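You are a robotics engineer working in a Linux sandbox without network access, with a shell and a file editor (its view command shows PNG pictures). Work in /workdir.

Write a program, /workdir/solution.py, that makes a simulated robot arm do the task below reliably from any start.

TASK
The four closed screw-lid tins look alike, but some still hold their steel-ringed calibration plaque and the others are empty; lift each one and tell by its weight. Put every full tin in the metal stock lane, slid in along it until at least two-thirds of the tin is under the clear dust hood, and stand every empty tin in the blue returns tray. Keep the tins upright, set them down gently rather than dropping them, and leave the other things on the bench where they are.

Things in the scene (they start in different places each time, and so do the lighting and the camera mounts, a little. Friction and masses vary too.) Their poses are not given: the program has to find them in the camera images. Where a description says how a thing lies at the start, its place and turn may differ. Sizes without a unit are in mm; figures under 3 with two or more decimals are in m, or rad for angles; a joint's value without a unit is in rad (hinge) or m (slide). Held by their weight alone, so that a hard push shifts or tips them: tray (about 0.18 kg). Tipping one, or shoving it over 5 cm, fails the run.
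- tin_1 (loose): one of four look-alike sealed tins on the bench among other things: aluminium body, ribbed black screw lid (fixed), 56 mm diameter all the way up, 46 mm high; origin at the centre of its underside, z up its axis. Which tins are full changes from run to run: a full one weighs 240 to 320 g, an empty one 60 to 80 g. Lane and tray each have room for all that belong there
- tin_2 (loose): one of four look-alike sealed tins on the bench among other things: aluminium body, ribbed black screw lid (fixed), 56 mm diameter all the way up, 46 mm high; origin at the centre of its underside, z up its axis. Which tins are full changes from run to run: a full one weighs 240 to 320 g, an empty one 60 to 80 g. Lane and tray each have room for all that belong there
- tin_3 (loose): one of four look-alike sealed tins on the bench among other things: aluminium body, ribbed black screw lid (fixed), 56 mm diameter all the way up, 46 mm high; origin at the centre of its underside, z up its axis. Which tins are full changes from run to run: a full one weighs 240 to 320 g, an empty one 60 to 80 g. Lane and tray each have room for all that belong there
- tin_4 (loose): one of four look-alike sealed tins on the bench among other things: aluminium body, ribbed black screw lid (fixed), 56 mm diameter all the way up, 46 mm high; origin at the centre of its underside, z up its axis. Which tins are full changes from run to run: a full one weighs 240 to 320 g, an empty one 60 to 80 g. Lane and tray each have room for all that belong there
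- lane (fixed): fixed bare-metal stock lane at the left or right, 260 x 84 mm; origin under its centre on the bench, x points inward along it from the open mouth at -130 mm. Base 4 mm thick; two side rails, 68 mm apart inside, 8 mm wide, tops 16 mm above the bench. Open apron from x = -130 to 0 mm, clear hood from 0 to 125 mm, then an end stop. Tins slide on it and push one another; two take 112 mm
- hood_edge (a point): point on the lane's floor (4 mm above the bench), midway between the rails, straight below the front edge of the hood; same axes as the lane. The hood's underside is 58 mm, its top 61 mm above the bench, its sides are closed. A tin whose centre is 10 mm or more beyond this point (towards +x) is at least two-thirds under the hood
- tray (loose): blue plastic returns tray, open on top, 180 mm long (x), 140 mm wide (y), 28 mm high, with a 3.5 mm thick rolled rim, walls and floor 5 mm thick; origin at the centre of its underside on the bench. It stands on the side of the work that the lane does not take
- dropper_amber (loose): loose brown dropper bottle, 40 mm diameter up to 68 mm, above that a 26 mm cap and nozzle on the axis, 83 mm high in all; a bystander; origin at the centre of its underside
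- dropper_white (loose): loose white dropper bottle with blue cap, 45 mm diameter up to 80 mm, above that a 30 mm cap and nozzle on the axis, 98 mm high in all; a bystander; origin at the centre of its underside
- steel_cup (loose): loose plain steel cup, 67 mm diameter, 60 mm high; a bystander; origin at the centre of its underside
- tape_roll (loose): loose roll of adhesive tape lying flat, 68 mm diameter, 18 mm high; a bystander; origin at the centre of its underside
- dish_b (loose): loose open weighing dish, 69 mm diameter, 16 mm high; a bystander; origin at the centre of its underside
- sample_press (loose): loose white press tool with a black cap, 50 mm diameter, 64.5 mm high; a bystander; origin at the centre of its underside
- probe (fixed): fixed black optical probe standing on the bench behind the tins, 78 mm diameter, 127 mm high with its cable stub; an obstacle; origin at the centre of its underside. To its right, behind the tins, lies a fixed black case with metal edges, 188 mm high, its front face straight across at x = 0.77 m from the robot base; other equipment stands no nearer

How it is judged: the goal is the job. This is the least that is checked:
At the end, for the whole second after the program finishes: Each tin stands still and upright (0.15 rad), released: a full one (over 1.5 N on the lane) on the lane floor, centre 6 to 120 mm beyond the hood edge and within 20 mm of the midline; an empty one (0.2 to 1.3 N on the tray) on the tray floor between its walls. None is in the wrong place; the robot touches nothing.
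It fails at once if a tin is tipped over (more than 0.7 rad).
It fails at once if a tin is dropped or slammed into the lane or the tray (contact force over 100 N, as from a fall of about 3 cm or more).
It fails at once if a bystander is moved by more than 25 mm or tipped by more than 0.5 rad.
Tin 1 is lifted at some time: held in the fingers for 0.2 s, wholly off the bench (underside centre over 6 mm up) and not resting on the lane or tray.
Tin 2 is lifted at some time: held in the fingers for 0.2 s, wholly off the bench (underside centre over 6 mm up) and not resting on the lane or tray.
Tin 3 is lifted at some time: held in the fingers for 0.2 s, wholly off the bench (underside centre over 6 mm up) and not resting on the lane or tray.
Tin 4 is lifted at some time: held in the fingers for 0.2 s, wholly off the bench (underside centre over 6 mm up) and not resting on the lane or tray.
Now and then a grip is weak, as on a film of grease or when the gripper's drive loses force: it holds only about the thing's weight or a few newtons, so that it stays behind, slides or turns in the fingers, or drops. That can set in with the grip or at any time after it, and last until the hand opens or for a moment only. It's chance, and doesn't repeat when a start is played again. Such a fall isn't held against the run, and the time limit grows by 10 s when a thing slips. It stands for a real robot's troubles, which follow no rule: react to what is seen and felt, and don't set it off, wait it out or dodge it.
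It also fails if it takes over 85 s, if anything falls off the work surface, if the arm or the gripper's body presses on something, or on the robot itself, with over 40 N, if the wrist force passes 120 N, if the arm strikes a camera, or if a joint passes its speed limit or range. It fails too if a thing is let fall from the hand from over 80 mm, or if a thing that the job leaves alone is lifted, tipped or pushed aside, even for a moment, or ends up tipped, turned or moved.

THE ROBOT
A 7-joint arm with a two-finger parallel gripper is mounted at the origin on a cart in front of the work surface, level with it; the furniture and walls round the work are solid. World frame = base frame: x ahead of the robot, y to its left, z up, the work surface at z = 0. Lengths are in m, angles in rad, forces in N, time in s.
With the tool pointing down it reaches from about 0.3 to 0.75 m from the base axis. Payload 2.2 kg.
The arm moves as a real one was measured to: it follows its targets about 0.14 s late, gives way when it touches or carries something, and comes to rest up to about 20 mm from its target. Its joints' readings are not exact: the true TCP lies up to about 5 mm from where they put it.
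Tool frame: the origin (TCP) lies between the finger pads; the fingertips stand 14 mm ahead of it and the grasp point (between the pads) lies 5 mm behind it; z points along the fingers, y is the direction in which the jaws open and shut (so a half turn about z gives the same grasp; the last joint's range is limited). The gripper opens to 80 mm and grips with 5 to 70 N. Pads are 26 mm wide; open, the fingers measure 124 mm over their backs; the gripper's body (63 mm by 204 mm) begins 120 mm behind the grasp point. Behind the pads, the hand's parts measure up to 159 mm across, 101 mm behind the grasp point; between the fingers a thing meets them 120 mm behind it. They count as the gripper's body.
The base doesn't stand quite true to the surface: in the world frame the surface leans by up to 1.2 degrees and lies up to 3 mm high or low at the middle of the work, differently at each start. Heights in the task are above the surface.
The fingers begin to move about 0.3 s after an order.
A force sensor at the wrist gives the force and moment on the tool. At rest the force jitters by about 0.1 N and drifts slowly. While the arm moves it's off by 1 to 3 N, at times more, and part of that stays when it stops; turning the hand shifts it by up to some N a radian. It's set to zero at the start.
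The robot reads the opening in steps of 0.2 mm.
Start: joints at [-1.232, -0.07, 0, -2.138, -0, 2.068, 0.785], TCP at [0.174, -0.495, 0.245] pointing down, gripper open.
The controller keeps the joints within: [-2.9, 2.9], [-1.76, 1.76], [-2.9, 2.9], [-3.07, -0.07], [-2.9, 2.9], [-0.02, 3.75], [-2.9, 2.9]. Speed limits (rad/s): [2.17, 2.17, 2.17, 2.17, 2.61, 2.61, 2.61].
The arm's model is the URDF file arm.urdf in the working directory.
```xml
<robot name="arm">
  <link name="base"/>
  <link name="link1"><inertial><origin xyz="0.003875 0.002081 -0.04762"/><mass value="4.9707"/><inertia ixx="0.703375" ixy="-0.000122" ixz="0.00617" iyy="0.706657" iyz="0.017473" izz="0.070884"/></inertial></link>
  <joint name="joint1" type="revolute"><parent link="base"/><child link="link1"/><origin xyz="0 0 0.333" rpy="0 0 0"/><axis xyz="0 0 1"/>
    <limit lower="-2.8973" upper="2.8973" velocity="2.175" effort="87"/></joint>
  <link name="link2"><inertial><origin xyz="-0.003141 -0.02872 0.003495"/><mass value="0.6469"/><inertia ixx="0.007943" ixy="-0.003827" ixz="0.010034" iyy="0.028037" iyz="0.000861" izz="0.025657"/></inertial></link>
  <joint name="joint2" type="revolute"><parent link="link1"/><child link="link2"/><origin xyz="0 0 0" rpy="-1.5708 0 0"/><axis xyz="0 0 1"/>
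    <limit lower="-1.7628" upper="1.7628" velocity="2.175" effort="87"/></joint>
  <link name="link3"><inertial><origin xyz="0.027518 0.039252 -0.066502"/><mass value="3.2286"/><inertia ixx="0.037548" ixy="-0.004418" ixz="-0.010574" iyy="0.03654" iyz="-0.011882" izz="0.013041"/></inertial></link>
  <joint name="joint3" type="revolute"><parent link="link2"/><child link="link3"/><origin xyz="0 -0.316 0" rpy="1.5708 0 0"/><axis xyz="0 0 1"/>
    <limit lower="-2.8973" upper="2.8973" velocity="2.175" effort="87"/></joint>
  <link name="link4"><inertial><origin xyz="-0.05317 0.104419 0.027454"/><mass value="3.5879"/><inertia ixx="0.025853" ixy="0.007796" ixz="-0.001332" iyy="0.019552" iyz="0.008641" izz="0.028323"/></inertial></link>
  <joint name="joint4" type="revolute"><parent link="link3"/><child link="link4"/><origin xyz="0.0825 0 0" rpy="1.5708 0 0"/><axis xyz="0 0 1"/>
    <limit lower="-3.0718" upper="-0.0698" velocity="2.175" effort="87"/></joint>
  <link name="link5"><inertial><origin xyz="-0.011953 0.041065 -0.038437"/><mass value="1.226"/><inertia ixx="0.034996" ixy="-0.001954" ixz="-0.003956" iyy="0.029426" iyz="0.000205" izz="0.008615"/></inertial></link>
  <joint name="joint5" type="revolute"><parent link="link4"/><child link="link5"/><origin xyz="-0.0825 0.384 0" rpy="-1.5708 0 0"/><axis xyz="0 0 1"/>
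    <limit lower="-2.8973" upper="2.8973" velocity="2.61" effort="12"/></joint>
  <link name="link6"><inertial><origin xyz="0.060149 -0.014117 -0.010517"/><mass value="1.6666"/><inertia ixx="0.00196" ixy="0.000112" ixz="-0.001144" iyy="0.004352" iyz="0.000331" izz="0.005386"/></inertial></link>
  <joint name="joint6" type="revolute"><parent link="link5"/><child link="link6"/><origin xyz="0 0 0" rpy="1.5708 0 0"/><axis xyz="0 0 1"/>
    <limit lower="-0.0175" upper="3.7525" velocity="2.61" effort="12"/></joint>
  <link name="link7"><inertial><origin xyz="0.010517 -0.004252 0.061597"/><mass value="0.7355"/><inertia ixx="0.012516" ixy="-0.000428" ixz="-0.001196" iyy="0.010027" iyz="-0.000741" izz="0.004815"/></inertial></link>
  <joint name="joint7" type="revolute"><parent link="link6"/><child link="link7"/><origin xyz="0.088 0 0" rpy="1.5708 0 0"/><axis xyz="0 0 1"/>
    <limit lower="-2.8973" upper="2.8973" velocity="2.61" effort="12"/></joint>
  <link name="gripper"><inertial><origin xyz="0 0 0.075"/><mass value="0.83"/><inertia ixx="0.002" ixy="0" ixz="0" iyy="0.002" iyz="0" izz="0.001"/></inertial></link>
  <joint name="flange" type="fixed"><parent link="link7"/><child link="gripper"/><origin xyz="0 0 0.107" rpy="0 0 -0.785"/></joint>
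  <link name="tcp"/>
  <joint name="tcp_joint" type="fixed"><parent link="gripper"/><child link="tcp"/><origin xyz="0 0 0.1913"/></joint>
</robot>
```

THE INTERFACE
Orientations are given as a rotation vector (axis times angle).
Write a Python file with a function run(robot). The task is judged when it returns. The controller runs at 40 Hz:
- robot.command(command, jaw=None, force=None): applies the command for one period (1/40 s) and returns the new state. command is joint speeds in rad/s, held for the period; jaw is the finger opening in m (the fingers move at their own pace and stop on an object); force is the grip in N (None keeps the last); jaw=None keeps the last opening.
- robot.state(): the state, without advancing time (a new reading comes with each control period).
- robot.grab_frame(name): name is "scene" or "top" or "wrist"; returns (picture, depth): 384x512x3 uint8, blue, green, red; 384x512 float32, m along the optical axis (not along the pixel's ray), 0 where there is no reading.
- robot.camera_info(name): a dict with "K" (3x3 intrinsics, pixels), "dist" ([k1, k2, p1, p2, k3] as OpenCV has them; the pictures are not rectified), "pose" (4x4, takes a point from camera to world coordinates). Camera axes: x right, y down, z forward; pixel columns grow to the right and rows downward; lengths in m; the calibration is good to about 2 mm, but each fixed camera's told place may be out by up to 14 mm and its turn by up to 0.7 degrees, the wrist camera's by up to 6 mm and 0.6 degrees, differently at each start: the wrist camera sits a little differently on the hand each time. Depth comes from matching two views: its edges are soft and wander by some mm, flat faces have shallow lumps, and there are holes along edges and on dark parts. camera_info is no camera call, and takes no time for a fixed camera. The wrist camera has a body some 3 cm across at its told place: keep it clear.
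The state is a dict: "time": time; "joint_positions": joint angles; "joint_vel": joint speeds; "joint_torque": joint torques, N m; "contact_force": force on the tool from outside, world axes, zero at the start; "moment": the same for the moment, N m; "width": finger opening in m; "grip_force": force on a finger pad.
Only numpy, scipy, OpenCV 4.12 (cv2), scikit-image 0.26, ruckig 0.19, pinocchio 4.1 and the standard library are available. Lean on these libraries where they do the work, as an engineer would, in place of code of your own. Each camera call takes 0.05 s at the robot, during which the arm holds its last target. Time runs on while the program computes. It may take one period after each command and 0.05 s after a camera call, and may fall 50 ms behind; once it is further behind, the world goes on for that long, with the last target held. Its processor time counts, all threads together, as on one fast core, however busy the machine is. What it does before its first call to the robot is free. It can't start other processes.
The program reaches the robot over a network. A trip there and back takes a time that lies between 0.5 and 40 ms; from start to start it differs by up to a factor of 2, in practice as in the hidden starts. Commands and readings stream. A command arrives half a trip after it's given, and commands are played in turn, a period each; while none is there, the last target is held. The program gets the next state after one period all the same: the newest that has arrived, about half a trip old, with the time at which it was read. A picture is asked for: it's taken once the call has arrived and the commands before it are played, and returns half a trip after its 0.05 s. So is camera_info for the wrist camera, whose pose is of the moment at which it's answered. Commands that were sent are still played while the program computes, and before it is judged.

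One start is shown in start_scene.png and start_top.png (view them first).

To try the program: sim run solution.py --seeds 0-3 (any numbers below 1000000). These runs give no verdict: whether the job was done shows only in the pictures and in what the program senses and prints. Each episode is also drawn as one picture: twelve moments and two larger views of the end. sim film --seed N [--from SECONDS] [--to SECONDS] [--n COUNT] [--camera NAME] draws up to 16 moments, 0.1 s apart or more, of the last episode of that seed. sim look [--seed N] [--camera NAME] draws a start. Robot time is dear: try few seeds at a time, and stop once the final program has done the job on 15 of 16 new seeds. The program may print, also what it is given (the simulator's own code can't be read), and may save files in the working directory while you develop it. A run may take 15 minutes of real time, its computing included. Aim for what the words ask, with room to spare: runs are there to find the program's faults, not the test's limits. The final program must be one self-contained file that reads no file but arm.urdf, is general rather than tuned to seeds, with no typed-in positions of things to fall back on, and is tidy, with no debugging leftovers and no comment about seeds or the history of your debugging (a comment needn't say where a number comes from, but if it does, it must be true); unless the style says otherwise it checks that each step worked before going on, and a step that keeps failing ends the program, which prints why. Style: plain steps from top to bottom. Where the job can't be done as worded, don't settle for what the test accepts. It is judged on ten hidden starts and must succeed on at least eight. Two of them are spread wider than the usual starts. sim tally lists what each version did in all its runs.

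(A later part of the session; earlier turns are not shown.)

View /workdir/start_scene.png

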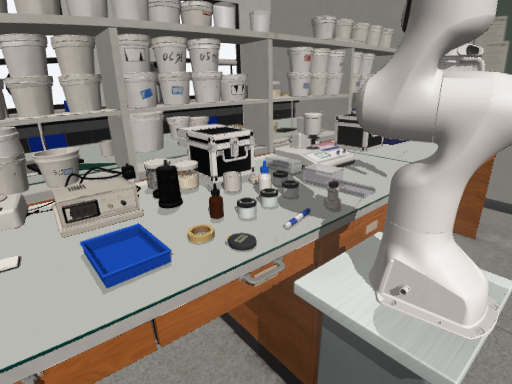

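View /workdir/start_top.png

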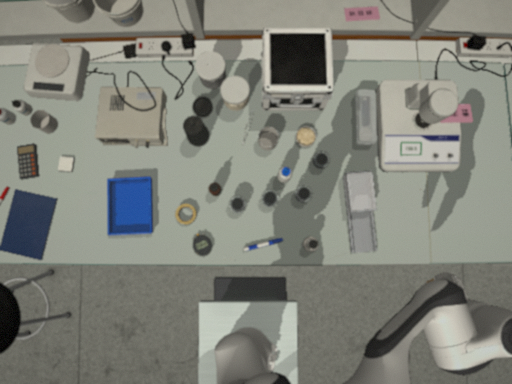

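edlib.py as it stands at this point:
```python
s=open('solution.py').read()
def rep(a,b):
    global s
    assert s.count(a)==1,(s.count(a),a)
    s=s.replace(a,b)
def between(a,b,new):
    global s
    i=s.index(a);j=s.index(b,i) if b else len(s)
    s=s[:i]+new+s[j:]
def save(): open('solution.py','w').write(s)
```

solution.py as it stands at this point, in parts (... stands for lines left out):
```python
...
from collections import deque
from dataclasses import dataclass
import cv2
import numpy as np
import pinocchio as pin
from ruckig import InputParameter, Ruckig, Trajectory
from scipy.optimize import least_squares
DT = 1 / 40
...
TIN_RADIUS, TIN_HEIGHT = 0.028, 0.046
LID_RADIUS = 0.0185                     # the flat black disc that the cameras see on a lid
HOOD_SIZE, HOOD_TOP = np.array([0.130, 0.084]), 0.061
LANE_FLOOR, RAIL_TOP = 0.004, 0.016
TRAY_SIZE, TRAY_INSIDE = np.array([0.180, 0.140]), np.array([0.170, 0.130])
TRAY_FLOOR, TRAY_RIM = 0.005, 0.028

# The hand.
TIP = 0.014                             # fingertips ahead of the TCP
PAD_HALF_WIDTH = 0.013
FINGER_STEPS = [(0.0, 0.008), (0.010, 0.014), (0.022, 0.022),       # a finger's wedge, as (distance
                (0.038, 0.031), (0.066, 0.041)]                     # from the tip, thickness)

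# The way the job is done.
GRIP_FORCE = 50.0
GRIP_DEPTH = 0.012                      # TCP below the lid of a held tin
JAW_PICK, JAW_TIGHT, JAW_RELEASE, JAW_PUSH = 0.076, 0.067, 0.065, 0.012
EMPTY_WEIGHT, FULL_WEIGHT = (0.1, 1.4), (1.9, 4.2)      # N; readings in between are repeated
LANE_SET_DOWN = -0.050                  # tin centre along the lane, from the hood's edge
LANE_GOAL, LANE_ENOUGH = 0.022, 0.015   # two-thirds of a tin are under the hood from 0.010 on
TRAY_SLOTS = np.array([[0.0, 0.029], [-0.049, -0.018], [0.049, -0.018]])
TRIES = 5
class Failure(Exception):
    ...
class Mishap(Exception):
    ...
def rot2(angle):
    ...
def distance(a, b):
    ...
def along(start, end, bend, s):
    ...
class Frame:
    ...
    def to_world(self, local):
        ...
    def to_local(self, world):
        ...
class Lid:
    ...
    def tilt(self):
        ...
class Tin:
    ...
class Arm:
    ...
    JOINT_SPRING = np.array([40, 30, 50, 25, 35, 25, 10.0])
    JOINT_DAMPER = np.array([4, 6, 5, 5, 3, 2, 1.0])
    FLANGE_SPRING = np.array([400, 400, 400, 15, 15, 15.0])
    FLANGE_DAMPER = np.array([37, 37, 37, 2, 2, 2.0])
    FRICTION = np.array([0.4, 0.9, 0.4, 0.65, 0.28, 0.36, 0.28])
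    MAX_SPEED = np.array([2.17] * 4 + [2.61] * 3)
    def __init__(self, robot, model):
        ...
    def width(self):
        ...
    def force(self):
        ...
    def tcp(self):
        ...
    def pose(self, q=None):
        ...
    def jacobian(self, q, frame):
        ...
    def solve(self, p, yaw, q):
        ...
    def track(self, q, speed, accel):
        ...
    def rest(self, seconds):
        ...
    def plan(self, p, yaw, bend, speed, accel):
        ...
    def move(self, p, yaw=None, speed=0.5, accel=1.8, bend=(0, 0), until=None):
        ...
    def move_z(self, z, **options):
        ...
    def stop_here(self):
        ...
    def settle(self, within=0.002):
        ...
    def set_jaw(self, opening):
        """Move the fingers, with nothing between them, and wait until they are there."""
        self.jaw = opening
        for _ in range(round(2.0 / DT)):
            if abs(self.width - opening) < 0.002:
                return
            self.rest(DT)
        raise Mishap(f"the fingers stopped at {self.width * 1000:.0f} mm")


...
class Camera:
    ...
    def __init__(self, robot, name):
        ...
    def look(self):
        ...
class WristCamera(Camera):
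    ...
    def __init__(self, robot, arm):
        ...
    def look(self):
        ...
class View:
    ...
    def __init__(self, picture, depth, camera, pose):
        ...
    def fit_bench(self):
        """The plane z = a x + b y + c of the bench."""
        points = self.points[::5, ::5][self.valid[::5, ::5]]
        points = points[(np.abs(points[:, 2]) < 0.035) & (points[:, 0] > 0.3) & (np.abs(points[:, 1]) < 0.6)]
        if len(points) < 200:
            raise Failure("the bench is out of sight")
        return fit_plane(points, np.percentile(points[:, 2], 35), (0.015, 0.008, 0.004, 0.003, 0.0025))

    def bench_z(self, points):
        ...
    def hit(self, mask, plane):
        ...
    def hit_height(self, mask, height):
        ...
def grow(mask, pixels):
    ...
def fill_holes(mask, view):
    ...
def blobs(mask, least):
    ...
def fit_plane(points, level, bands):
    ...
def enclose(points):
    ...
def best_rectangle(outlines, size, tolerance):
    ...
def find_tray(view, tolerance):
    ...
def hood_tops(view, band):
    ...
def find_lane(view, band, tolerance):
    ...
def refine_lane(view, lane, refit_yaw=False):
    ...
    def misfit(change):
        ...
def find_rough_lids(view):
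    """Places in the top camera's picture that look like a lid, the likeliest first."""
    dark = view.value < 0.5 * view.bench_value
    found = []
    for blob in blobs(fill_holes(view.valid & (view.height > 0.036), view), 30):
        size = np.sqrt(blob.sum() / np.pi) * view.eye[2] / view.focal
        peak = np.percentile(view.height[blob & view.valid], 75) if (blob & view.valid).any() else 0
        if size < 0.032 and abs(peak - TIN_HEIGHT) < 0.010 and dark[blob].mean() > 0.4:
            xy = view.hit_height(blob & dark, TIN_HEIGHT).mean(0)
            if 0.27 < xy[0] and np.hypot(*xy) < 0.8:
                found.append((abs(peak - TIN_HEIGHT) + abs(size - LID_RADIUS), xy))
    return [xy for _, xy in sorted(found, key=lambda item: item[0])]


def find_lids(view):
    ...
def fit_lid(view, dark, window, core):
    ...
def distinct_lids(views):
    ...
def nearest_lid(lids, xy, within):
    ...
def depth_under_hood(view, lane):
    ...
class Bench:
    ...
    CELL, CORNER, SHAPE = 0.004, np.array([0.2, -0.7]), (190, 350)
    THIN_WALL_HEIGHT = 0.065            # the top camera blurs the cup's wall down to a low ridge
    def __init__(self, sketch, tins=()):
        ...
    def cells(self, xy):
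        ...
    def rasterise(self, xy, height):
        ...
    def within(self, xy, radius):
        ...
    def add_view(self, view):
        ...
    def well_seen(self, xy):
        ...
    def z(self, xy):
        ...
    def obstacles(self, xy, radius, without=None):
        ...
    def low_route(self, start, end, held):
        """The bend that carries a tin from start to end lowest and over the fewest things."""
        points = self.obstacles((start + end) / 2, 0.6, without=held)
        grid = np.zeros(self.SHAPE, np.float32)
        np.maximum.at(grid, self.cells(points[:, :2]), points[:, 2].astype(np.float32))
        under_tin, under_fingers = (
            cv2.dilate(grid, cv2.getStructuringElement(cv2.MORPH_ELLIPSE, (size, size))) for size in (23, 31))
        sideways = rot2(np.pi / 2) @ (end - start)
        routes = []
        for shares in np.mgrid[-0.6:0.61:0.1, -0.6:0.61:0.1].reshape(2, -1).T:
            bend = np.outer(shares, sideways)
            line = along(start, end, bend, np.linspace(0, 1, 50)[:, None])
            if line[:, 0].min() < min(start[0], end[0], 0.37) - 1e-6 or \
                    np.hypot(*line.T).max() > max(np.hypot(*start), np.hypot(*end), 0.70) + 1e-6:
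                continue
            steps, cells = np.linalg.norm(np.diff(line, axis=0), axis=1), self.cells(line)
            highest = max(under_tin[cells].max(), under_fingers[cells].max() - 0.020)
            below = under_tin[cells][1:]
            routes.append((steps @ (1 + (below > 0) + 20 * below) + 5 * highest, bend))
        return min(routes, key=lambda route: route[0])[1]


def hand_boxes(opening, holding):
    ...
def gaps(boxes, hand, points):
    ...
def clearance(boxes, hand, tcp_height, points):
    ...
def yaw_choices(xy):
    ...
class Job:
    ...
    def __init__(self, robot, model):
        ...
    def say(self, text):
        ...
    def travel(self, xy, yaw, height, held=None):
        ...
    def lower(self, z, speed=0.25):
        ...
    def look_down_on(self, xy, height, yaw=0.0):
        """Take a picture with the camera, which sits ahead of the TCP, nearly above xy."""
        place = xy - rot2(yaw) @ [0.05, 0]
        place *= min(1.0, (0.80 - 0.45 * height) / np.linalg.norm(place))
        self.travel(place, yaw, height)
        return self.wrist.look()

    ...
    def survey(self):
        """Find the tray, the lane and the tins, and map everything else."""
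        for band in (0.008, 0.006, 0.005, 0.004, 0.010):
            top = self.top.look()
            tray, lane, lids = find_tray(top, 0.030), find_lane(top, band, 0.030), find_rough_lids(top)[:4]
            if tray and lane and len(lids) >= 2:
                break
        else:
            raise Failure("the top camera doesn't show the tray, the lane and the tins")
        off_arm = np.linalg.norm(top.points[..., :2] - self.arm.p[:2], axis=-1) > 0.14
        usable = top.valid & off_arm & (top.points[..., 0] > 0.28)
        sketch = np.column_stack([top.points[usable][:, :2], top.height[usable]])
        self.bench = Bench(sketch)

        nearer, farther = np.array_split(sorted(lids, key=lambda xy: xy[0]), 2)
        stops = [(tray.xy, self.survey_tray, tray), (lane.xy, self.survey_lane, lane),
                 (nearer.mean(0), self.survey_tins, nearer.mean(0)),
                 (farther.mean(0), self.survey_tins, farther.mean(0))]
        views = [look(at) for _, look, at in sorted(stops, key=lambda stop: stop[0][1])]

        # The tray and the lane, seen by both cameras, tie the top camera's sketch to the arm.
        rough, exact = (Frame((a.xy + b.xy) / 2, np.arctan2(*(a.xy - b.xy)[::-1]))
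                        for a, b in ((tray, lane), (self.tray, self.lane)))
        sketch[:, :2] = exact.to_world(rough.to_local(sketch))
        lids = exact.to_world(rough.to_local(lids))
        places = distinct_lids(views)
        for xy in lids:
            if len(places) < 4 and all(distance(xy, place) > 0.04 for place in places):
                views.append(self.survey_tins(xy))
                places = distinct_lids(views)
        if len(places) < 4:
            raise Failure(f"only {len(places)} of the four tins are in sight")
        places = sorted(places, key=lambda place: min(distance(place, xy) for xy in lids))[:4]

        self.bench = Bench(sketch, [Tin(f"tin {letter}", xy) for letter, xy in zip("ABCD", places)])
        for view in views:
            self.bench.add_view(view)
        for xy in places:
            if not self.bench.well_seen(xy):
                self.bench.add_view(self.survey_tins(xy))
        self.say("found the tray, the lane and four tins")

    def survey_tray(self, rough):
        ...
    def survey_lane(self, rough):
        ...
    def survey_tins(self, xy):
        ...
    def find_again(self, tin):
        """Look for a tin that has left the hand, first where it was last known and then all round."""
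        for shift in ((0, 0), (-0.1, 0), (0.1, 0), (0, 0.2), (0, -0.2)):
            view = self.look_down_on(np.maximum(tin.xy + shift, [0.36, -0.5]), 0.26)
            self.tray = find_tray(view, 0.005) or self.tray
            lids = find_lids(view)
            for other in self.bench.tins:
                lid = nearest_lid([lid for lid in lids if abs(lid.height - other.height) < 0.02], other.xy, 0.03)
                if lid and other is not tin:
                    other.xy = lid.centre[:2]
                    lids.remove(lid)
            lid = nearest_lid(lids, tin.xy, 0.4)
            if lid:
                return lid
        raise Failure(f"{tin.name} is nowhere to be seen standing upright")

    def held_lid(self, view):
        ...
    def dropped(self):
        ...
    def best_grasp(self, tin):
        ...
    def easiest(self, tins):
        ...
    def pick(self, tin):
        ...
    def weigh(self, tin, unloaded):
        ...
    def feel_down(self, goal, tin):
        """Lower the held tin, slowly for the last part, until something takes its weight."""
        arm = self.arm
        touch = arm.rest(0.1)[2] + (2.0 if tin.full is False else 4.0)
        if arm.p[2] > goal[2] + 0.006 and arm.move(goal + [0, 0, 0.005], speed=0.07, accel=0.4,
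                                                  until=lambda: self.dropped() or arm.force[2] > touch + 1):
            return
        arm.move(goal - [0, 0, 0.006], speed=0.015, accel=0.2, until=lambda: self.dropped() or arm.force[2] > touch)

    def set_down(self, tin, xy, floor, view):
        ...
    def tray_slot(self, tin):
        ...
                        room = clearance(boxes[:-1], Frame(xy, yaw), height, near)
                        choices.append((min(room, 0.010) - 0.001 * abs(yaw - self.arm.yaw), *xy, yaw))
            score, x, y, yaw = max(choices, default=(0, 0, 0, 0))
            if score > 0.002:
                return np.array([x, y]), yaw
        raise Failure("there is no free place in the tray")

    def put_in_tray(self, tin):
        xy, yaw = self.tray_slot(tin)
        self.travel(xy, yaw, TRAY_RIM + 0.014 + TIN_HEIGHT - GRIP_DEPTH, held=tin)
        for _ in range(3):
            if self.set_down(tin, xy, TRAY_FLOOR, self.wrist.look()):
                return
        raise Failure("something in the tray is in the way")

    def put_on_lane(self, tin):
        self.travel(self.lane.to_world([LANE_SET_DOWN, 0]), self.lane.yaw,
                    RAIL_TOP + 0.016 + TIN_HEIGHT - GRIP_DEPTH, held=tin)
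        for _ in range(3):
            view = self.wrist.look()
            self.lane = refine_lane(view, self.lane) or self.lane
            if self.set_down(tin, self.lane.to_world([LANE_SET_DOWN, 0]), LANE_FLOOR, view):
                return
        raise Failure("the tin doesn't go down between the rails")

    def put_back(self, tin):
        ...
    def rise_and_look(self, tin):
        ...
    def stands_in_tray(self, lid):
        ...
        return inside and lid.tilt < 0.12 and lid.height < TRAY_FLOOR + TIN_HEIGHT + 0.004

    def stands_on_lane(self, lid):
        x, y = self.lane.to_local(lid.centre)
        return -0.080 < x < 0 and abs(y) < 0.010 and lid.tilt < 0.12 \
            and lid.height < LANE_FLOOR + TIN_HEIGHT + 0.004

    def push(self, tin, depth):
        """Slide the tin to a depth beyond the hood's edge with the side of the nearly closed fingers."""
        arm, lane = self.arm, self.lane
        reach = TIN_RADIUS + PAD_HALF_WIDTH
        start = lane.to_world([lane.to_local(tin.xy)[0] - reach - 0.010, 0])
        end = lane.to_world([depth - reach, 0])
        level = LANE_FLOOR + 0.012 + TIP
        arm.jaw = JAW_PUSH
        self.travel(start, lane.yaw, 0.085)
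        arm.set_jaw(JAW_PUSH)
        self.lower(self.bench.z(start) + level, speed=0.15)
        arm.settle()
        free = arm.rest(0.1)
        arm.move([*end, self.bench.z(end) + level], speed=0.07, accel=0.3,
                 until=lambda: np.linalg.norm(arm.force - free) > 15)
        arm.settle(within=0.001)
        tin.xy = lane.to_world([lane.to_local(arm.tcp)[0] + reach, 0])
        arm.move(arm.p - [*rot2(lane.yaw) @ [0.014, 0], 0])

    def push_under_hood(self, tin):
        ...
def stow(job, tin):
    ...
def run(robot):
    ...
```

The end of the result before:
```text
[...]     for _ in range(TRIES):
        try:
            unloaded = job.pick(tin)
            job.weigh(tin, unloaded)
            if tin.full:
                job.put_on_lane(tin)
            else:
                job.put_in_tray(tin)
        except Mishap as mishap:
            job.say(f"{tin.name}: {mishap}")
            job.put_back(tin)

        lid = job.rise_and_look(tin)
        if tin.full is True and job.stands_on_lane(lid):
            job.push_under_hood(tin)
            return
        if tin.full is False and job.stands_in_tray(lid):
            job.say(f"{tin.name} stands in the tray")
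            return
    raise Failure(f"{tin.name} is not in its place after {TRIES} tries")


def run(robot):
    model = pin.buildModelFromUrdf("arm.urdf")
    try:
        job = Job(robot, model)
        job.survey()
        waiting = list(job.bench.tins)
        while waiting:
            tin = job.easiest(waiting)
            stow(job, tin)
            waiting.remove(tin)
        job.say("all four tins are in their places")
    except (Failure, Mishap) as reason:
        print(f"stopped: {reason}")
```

```bash
cd /workdir; python3 - <<'E'
from edlib import *
rep('"""Move the fingers, with nothing between them, and wait until they are there."""','"""Move the fingers to an opening and wait until they are there."""')
rep('''# The hand.
''','''# The arm's reach and its hand.
REACH_MIN, REACH_MAX = 0.28, 0.80       # nothing nearer or farther is part of the work
EASY_NEAR, EASY_FAR = 0.37, 0.70        # detours and searches stay between these
''')
rep("(points[:, 0] > 0.3) &","(points[:, 0] > REACH_MIN + 0.02) &")
rep('''        points = points[(np.abs(points[:, 2]) < 0.035) & (points[:, 0] > REACH_MIN + 0.02) & (np.abs(points[:, 1]) < 0.6)]
''','''        x, y, z = points.T
        points = points[(np.abs(z) < 0.035) & (x > REACH_MIN + 0.02) & (np.abs(y) < 0.6)]
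''')
rep("if 0.27 < xy[0] and np.hypot(*xy) < 0.8:","if xy[0] > REACH_MIN and np.hypot(*xy) < REACH_MAX:")
rep("min(start[0], end[0], 0.37)","min(start[0], end[0], EASY_NEAR)")
rep("np.hypot(*end), 0.70)","np.hypot(*end), EASY_FAR)")
rep("place *= min(1.0, (0.80 - 0.45 * height) / np.linalg.norm(place))","place *= min(1.0, (REACH_MAX - 0.45 * height) / np.linalg.norm(place))      # less reach higher up")
rep("(top.points[..., 0] > 0.28)","(top.points[..., 0] > REACH_MIN)")
rep("np.maximum(tin.xy + shift, [0.36, -0.5])","np.maximum(tin.xy + shift, [EASY_NEAR, -np.inf])")
rep('''        if arm.p[2] > goal[2] + 0.006 and arm.move(goal + [0, 0, 0.005], speed=0.07, accel=0.4,
                                                  until=lambda: self.dropped() or arm.force[2] > touch + 1):
            return
''','''        if arm.p[2] > goal[2] + 0.006:
            if arm.move(goal + [0, 0, 0.005], speed=0.07, accel=0.4,
                        until=lambda: self.dropped() or arm.force[2] > touch + 1):
                return
''')
rep('''    def put_in_tray(self, tin):
''','''    def put_in_tray(self, tin):
        """Carry the held tin to a free place in the tray and set it down there."""
''')
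rep('''    def put_on_lane(self, tin):
''','''    def put_on_lane(self, tin):
        """Carry the held tin to the lane's apron and set it down between the rails."""
''')
rep('''    def push(self, tin, depth):''','''    # ------------------------------------------------------------------ sliding in

    def push(self, tin, depth):''')
save()
E
sed -n 350,712p solution.py; awk 'length>120' solution.py
```

```text

def fit_plane(points, level, bands):
    """Fit z = a x + b y + c from a level start, dropping points outside ever narrower bands."""
    design = np.column_stack([points[:, :2], np.ones(len(points))]).astype(float)
    plane = np.array([0.0, 0.0, level])
    for band in bands:
        near = np.abs(design @ plane - points[:, 2]) < band
        if near.sum() >= 3:
            plane = np.linalg.lstsq(design[near], points[near, 2], rcond=None)[0]
    return plane


def enclose(points):
    """The smallest rectangle round the points: its frame (x along it, away from the robot), its size."""
    centre, size, degrees = cv2.minAreaRect(points.astype(np.float32))
    yaw = np.radians(degrees + (0 if size[0] >= size[1] else 90))
    return Frame(np.array(centre), (yaw + np.pi / 2) % np.pi - np.pi / 2), np.sort(size)[::-1]


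def best_rectangle(outlines, size, tolerance):
    """The frame of the point set whose enclosing rectangle is most like the given size."""
    fits = [(np.abs(found - size).max(), frame) for frame, found in map(enclose, outlines)]
    misfit, frame = min(fits, key=lambda fit: fit[0], default=(np.inf, None))
    return frame if misfit < tolerance else None


def find_tray(view, tolerance):
    blue = (np.abs(view.hue.astype(int) - 108) < 12) & (view.saturation > 130)
    trays = []
    for blob in blobs(blue, 1200):
        heights = view.height[blob & view.valid]
        if len(heights) and np.median(heights) < 0.012 and np.percentile(heights, 95) > 0.015:
            trays.append(blob)
    return best_rectangle([view.hit_height(blob, TRAY_RIM - 0.001) for blob in trays], TRAY_SIZE, tolerance)


def hood_tops(view, band):
    level = fill_holes(view.valid & (np.abs(view.height - HOOD_TOP) < band), view)
    level = cv2.medianBlur(level.astype(np.uint8), 3) > 0
    return blobs(grow(~grow(~level, 2), 2), 500)


def find_lane(view, band, tolerance):
    """The lane's frame, with its origin under the hood's front edge, from a view of the whole hood."""
    hood = best_rectangle([view.hit_height(top, HOOD_TOP) for top in hood_tops(view, band)], HOOD_SIZE, tolerance)
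    return hood and Frame(hood.to_world([-HOOD_SIZE[0] / 2, 0]), hood.yaw)


def refine_lane(view, lane, refit_yaw=False):
    """Fit the lane's frame to the hood's front and side edges, as far as they are in the picture."""
    top = np.zeros(view.depth.shape, bool)
    for blob in hood_tops(view, 0.005):
        if distance(view.hit_height(blob, HOOD_TOP).mean(0), lane.to_world([0.05, 0])) < 0.045:
            top |= blob
    top = ~grow(~grow(top, 4), 4)
    outline = view.hit_height(top & grow(~top, 1) & ~grow(view.fingers, 6), HOOD_TOP)
    x, y = lane.to_local(outline).T
    half = HOOD_SIZE[1] / 2
    front = outline[(np.abs(x) < 0.010) & (np.abs(y) < half - 0.012)]
    left, right = (outline[(x > 0.010) & (x < 0.115) & (np.abs(y - side) < 0.012)] for side in (half, -half))
    if min(len(front), len(left), len(right)) < 15:
        return None

    def misfit(change):
        frame, swell = Frame(lane.xy + change[:2], lane.yaw + refit_yaw * change[2]), change[3]
        return np.concatenate([frame.to_local(front)[:, 0] + swell, frame.to_local(left)[:, 1] - half - swell,
                               frame.to_local(right)[:, 1] + half + swell])

    change = least_squares(misfit, np.zeros(4), loss="soft_l1", f_scale=0.001).x
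    return Frame(lane.xy + change[:2], lane.yaw + refit_yaw * change[2])


def find_rough_lids(view):
    """Places in the top camera's picture that look like a lid, the likeliest first."""
    dark = view.value < 0.5 * view.bench_value
    found = []
    for blob in blobs(fill_holes(view.valid & (view.height > 0.036), view), 30):
        size = np.sqrt(blob.sum() / np.pi) * view.eye[2] / view.focal
        peak = np.percentile(view.height[blob & view.valid], 75) if (blob & view.valid).any() else 0
        if size < 0.032 and abs(peak - TIN_HEIGHT) < 0.010 and dark[blob].mean() > 0.4:
            xy = view.hit_height(blob & dark, TIN_HEIGHT).mean(0)
            if xy[0] > REACH_MIN and np.hypot(*xy) < REACH_MAX:
                found.append((abs(peak - TIN_HEIGHT) + abs(size - LID_RADIUS), xy))
    return [xy for _, xy in sorted(found, key=lambda item: item[0])]


def find_lids(view):
    """The lids in a wrist picture: dark flat discs of the right size, level or a little tilted."""
    dark = (view.value < 0.62 * view.bench_value) & ~view.fingers
    raised = dark & fill_holes(view.valid & (view.height > 0.038), view)
    raised |= dark & (view.depth == 0) & grow(raised, 4)
    inset = cv2.distanceTransform(raised.astype(np.uint8), cv2.DIST_L2, 5)
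    lids = []
    for blob in blobs(inset > 5, 12):
        row, column = np.unravel_index(np.argmax(inset * blob), blob.shape)
        reach = int(inset[row, column]) * 2 + 6
        lid = fit_lid(view, dark, np.s_[max(row - reach, 0):row + reach, max(column - reach, 0):column + reach], blob)
        if lid and all(distance(lid.centre, other.centre) > TIN_RADIUS for other in lids):
            lids.append(lid)
    return lids


def fit_lid(view, dark, window, core):
    """Fit a disc to the dark pixels that lie in the plane of the core's top; None if it isn't a lid."""
    points, valid, dark = view.points[window], view.valid[window], dark[window]
    seed = points[core[window] & valid]
    if len(seed) < 8:
        return None
    plane = fit_plane(seed, np.percentile(seed[:, 2], 70), (0.005, 0.004, 0.003, 0.002))
    in_plane = np.abs(points @ np.array([plane[0], plane[1], -1.0]) + plane[2]) < 0.004
    flat = cv2.morphologyEx((dark & (in_plane | ~valid)).astype(np.uint8), cv2.MORPH_OPEN, np.ones((5, 5), np.uint8))
    disc = max(blobs(flat, 50), key=np.sum, default=None)
    if disc is None:
        return None
    face = view.hit(window, plane)[disc.ravel()]
    centre = face.mean(0)
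    spread = 2 * np.sqrt(np.abs(np.linalg.eigvalsh(np.cov(face.T))[1:]))
    normal = np.array([-plane[0], -plane[1], 1.0]) / np.hypot(np.hypot(plane[0], plane[1]), 1.0)
    if np.abs(spread - LID_RADIUS).max() > 0.003 or normal[2] < 0.75:
        return None
    return Lid(centre, float(centre[2] - view.bench_z(centre)), normal)


def distinct_lids(views):
    """Where lids stand at a tin's height, each taken from the view most nearly above it."""
    seen = [(distance(lid.centre, view.eye), lid.centre[:2]) for view in views for lid in find_lids(view)
            if abs(lid.height - TIN_HEIGHT) < 0.005]
    places = []
    for _, xy in sorted(seen, key=lambda item: item[0]):
        if all(distance(xy, place) > 0.04 for place in places):
            places.append(xy)
    return places


def nearest_lid(lids, xy, within):
    lid = min(lids, key=lambda lid: distance(lid.centre, xy), default=None)
    return lid if lid and distance(lid.centre, xy) < within else None


def depth_under_hood(view, lane):
    """How far beyond the hood's edge the hindmost tin stands; None if none shows through the hood.

    Through the hood a lid is a disc just a little darker than the ring around it.
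    """
    roof = fill_holes(view.valid & (np.abs(view.height - HOOD_TOP) < 0.005), view)
    roof &= ~grow(~roof, 3)
    local = lane.to_local(view.hit_height(roof, LANE_FLOOR + TIN_HEIGHT))
    near = (np.abs(local[:, 1]) < 0.031) & (local[:, 0] < 0.065)
    local, value = local[near], view.value[roof][near].astype(float)
    best, depth = 0.015, None
    for x in np.arange(0.0, 0.040, 0.001):
        for y in np.arange(-0.006, 0.0061, 0.002):
            radius = np.hypot(local[:, 0] - x, local[:, 1] - y)
            disc = value[(radius > LID_RADIUS - 0.004) & (radius < LID_RADIUS)]
            ring = value[(radius > LID_RADIUS) & (radius < LID_RADIUS + 0.004)]
            if min(len(disc), len(ring)) > 60 and 1 - disc.mean() / ring.mean() > best:
                best, depth = 1 - disc.mean() / ring.mean(), x
    return depth


# ---------------------------------------------------------------------------- keeping clear

class Bench:
    """A height map of what stands on the bench. The tins move, so they are kept as a list instead."""
    CELL, CORNER, SHAPE = 0.004, np.array([0.2, -0.7]), (190, 350)
    THIN_WALL_HEIGHT = 0.065            # the top camera blurs the cup's wall down to a low ridge

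    def __init__(self, sketch, tins=()):
        """Start from the top camera's points (x, y, height)."""
        self.tins = list(tins)
        self.xy = self.CORNER + (np.moveaxis(np.indices(self.SHAPE), 0, -1) + 0.5) * self.CELL
        height = self.rasterise(sketch[:, :2], sketch[:, 2])
        self.height = np.where(height > 0.010, np.maximum(height, self.THIN_WALL_HEIGHT), 0.0)
        self.tall = np.where(height > 0.070, height, 0.0)       # the wrist may see these only in part
        self.slant = np.full(self.SHAPE, np.inf)
        self.bench_points = np.empty((0, 3))
        self.plane = np.zeros(3)

    def cells(self, xy):
        cells = np.clip(np.floor((xy - self.CORNER) / self.CELL).astype(int), 0, np.array(self.SHAPE) - 1)
        return cells[..., 0], cells[..., 1]

    def rasterise(self, xy, height):
        """The highest point in each cell, leaving out the tins; -inf where there is no point."""
        grid = np.full(self.SHAPE, -np.inf)
        np.maximum.at(grid, self.cells(xy), height.astype(float))
        for tin in self.tins:
            grid[self.within(tin.xy, TIN_RADIUS + 0.010) & (grid < TIN_HEIGHT + 0.008)] = 0
        return grid

    def within(self, xy, radius):
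        return (self.xy[..., 0] - xy[0]) ** 2 + (self.xy[..., 1] - xy[1]) ** 2 < radius ** 2

    def add_view(self, view):
        """Take in a wrist picture. Each cell keeps the view that is most nearly above it."""
        usable = view.valid & ~grow(view.fingers | view.close_by, 9)      # depth smears at the fingers' edges
        height = self.rasterise(view.points[usable][:, :2], view.height[usable])
        slant = np.linalg.norm(self.xy - view.eye[:2], axis=-1) / view.eye[2]
        better = np.isfinite(height) & (slant < self.slant)
        self.height[better], self.slant[better] = np.maximum(height, self.tall)[better], slant[better]
        flat = (usable & (np.abs(view.height) < 0.002))[::9, ::9]
        self.bench_points = np.vstack([self.bench_points, view.points[::9, ::9][flat]])
        self.plane = fit_plane(self.bench_points, np.median(self.bench_points[:, 2]), (0.03, 0.006))

    def well_seen(self, xy):
        return np.mean(self.slant[self.within(xy, 0.085)] < 0.6) > 0.85

    def z(self, xy):
        return float(self.plane @ [xy[0], xy[1], 1.0])

    def obstacles(self, xy, radius, without=None):
        """Points (x, y, height) on the things within the radius of xy, leaving out one tin."""
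        cells = (self.height > 0.009) & self.within(xy, radius)
        ring = np.column_stack([np.cos(np.arange(32) * np.pi / 16), np.sin(np.arange(32) * np.pi / 16)])
        points = [np.column_stack([self.xy[cells], self.height[cells]])]
        for tin in self.tins:
            if tin is not without and distance(tin.xy, xy) < radius + TIN_RADIUS:
                outline = tin.xy + TIN_RADIUS * np.vstack([ring, ring[::4] / 2])
                points.append(np.column_stack([outline, np.full(len(outline), tin.height)]))
        return np.vstack(points)

    def low_route(self, start, end, held):
        """The bend that carries a tin from start to end lowest and over the fewest things."""
        points = self.obstacles((start + end) / 2, 0.6, without=held)
        grid = np.zeros(self.SHAPE, np.float32)
        np.maximum.at(grid, self.cells(points[:, :2]), points[:, 2].astype(np.float32))
        under_tin, under_fingers = (
            cv2.dilate(grid, cv2.getStructuringElement(cv2.MORPH_ELLIPSE, (size, size))) for size in (23, 31))
        sideways = rot2(np.pi / 2) @ (end - start)
        routes = []
        for shares in np.mgrid[-0.6:0.61:0.1, -0.6:0.61:0.1].reshape(2, -1).T:
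            bend = np.outer(shares, sideways)
            line = along(start, end, bend, np.linspace(0, 1, 50)[:, None])
            if line[:, 0].min() < min(start[0], end[0], EASY_NEAR) - 1e-6 or \
                    np.hypot(*line.T).max() > max(np.hypot(*start), np.hypot(*end), EASY_FAR) + 1e-6:
                continue
            steps, cells = np.linalg.norm(np.diff(line, axis=0), axis=1), self.cells(line)
            highest = max(under_tin[cells].max(), under_fingers[cells].max() - 0.020)
            below = under_tin[cells][1:]
            routes.append((steps @ (1 + (below > 0) + 20 * below) + 5 * highest, bend))
        return min(routes, key=lambda route: route[0])[1]


def hand_boxes(opening, holding):
    """The hand as boxes: rows of (x, y, half length, half width, rounding, underside above the TCP)."""
    boxes = [(0, side * (opening + thick) / 2, PAD_HALF_WIDTH, thick / 2, 0, start - TIP)
             for start, thick in FINGER_STEPS for side in (1, -1)]
    boxes += [(0, 0, 0.025, 0.080, 0, 0.095),               # knuckles
              (0, 0, 0.032, 0.102, 0, 0.125),               # body
              (0.060, 0, 0.035, 0.030, 0, 0.145),           # camera
              (0, 0, 0, 0, 0.130, 0.230)]                   # wrist
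    if holding:
        boxes.append((0, 0, 0, 0, TIN_RADIUS, GRIP_DEPTH - TIN_HEIGHT))
    return np.array(boxes)


def gaps(boxes, hand, points):
    """Sideways distance from each box of the hand to each point."""
    outside = np.abs(hand.to_local(points) - boxes[:, None, :2]) - boxes[:, None, 2:4]
    return np.linalg.norm(np.maximum(outside, 0), axis=-1) + np.minimum(outside.max(-1), 0) - boxes[:, 4:5]


def clearance(boxes, hand, tcp_height, points):
    """The least sideways distance between the hand and the points that reach up to it."""
    in_the_way = points[:, 2] + 0.003 > tcp_height + boxes[:, 5:6]
    return float(np.min(gaps(boxes, hand, points), where=in_the_way, initial=0.1))


def yaw_choices(xy):
    """Turns of the hand at xy that keep the last joint well within its range."""
    return np.arctan2(xy[1], xy[0]) + np.arange(-1.6, 3.21, 0.15)


# ---------------------------------------------------------------------------- the job

class Job:
    """What is known of the bench, and the moves that the steps are made of."""

    def __init__(self, robot, model):
        self.arm = Arm(robot, model)
        self.top = Camera(robot, "top")
        self.wrist = WristCamera(robot, self.arm)
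        self.bench = self.lane = self.tray = None

    def say(self, text):
        print(f"{self.arm.state['time']:5.1f} s  {text}")

    # ------------------------------------------------------------------ getting about

    def travel(self, xy, yaw, height, held=None):
        """Go up, across and down to bring the TCP to a height over xy, passing over what is in the way."""
        arm, bench = self.arm, self.bench
        start, length = arm.p[:2], distance(arm.p, xy)
        bend = bench.low_route(start, xy, held) if held else np.zeros((2, 2))
        boxes = hand_boxes(max(arm.width, arm.jaw), holding=held is not None)
        points = bench.obstacles((start + xy) / 2, 0.7 * length + 0.16, without=held)
        cruise = 0.0
        for s in np.linspace(0, 1, int(length / 0.012 + abs(yaw - arm.yaw) / 0.2) + 2):
            hand = Frame(along(start, xy, bend, s), arm.yaw + s * (yaw - arm.yaw))
            near = points[np.abs(points[:, :2] - hand.xy).max(1) < 0.145]
            needed = np.max(near[:, 2] - boxes[:, 5:6], where=gaps(boxes, hand, near) < 0.013, initial=0.04)
            cruise = max(cruise, needed + (0.022 if held else 0.018))
        pace = dict(speed=0.35, accel=1.2, until=self.dropped) if held else {}
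        stopped = arm.p[2] < bench.z(start) + cruise - 0.002 and arm.move_z(bench.z(start) + cruise, **pace)
        if stopped or arm.move([*xy, bench.z(xy) + max(cruise, height)], yaw,
                               bend=np.pad(bend, ((0, 0), (0, 1))), **pace):
            held.xy = arm.p[:2]
            arm.rest(0.3)
            arm.stop_here()
            raise Mishap("the tin fell out of the hand")
        if held:
            held.xy = xy
        if cruise > height + 0.002:
            self.lower(bench.z(xy) + height)

    def lower(self, z, speed=0.25):
        """Go straight down through free space, and back off if something is in the way after all."""
        arm = self.arm
        free = arm.force[2]
        if arm.move_z(z, speed=speed, accel=1.2, until=lambda: arm.force[2] - free > 8):
            arm.move_z(arm.p[2] + 0.02)
            raise Mishap("the hand met something on its way down")

    def look_down_on(self, xy, height, yaw=0.0):
        """Take a picture with the camera, which sits ahead of the TCP, nearly above xy."""
        place = xy - rot2(yaw) @ [0.05, 0]
        place *= min(1.0, (REACH_MAX - 0.45 * height) / np.linalg.norm(place))      # less reach higher up
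        self.travel(place, yaw, height)
        return self.wrist.look()

    # ------------------------------------------------------------------ finding things

    def survey(self):
        """Find the tray, the lane and the tins, and map everything else."""
        for band in (0.008, 0.006, 0.005, 0.004, 0.010):
            top = self.top.look()
            tray, lane, lids = find_tray(top, 0.030), find_lane(top, band, 0.030), find_rough_lids(top)[:4]
            if tray and lane and len(lids) >= 2:
                break
        else:
            raise Failure("the top camera doesn't show the tray, the lane and the tins")
        off_arm = np.linalg.norm(top.points[..., :2] - self.arm.p[:2], axis=-1) > 0.14
        usable = top.valid & off_arm & (top.points[..., 0] > REACH_MIN)
        sketch = np.column_stack([top.points[usable][:, :2], top.height[usable]])
        self.bench = Bench(sketch)

        nearer, farther = np.array_split(sorted(lids, key=lambda xy: xy[0]), 2)
        stops = [(tray.xy, self.survey_tray, tray), (lane.xy, self.survey_lane, lane),
                 (nearer.mean(0), self.survey_tins, nearer.mean(0)),
                 (farther.mean(0), self.survey_tins, farther.mean(0))]
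        views = [look(at) for _, look, at in sorted(stops, key=lambda stop: stop[0][1])]

        # The tray and the lane, seen by both cameras, tie the top camera's sketch to the arm.
        rough, exact = (Frame((a.xy + b.xy) / 2, np.arctan2(*(a.xy - b.xy)[::-1]))
                        for a, b in ((tray, lane), (self.tray, self.lane)))
        sketch[:, :2] = exact.to_world(rough.to_local(sketch))
        lids = exact.to_world(rough.to_local(lids))
        places = distinct_lids(views)
        for xy in lids:
            if len(places) < 4 and all(distance(xy, place) > 0.04 for place in places):
                views.append(self.survey_tins(xy))
                places = distinct_lids(views)
        if len(places) < 4:
```

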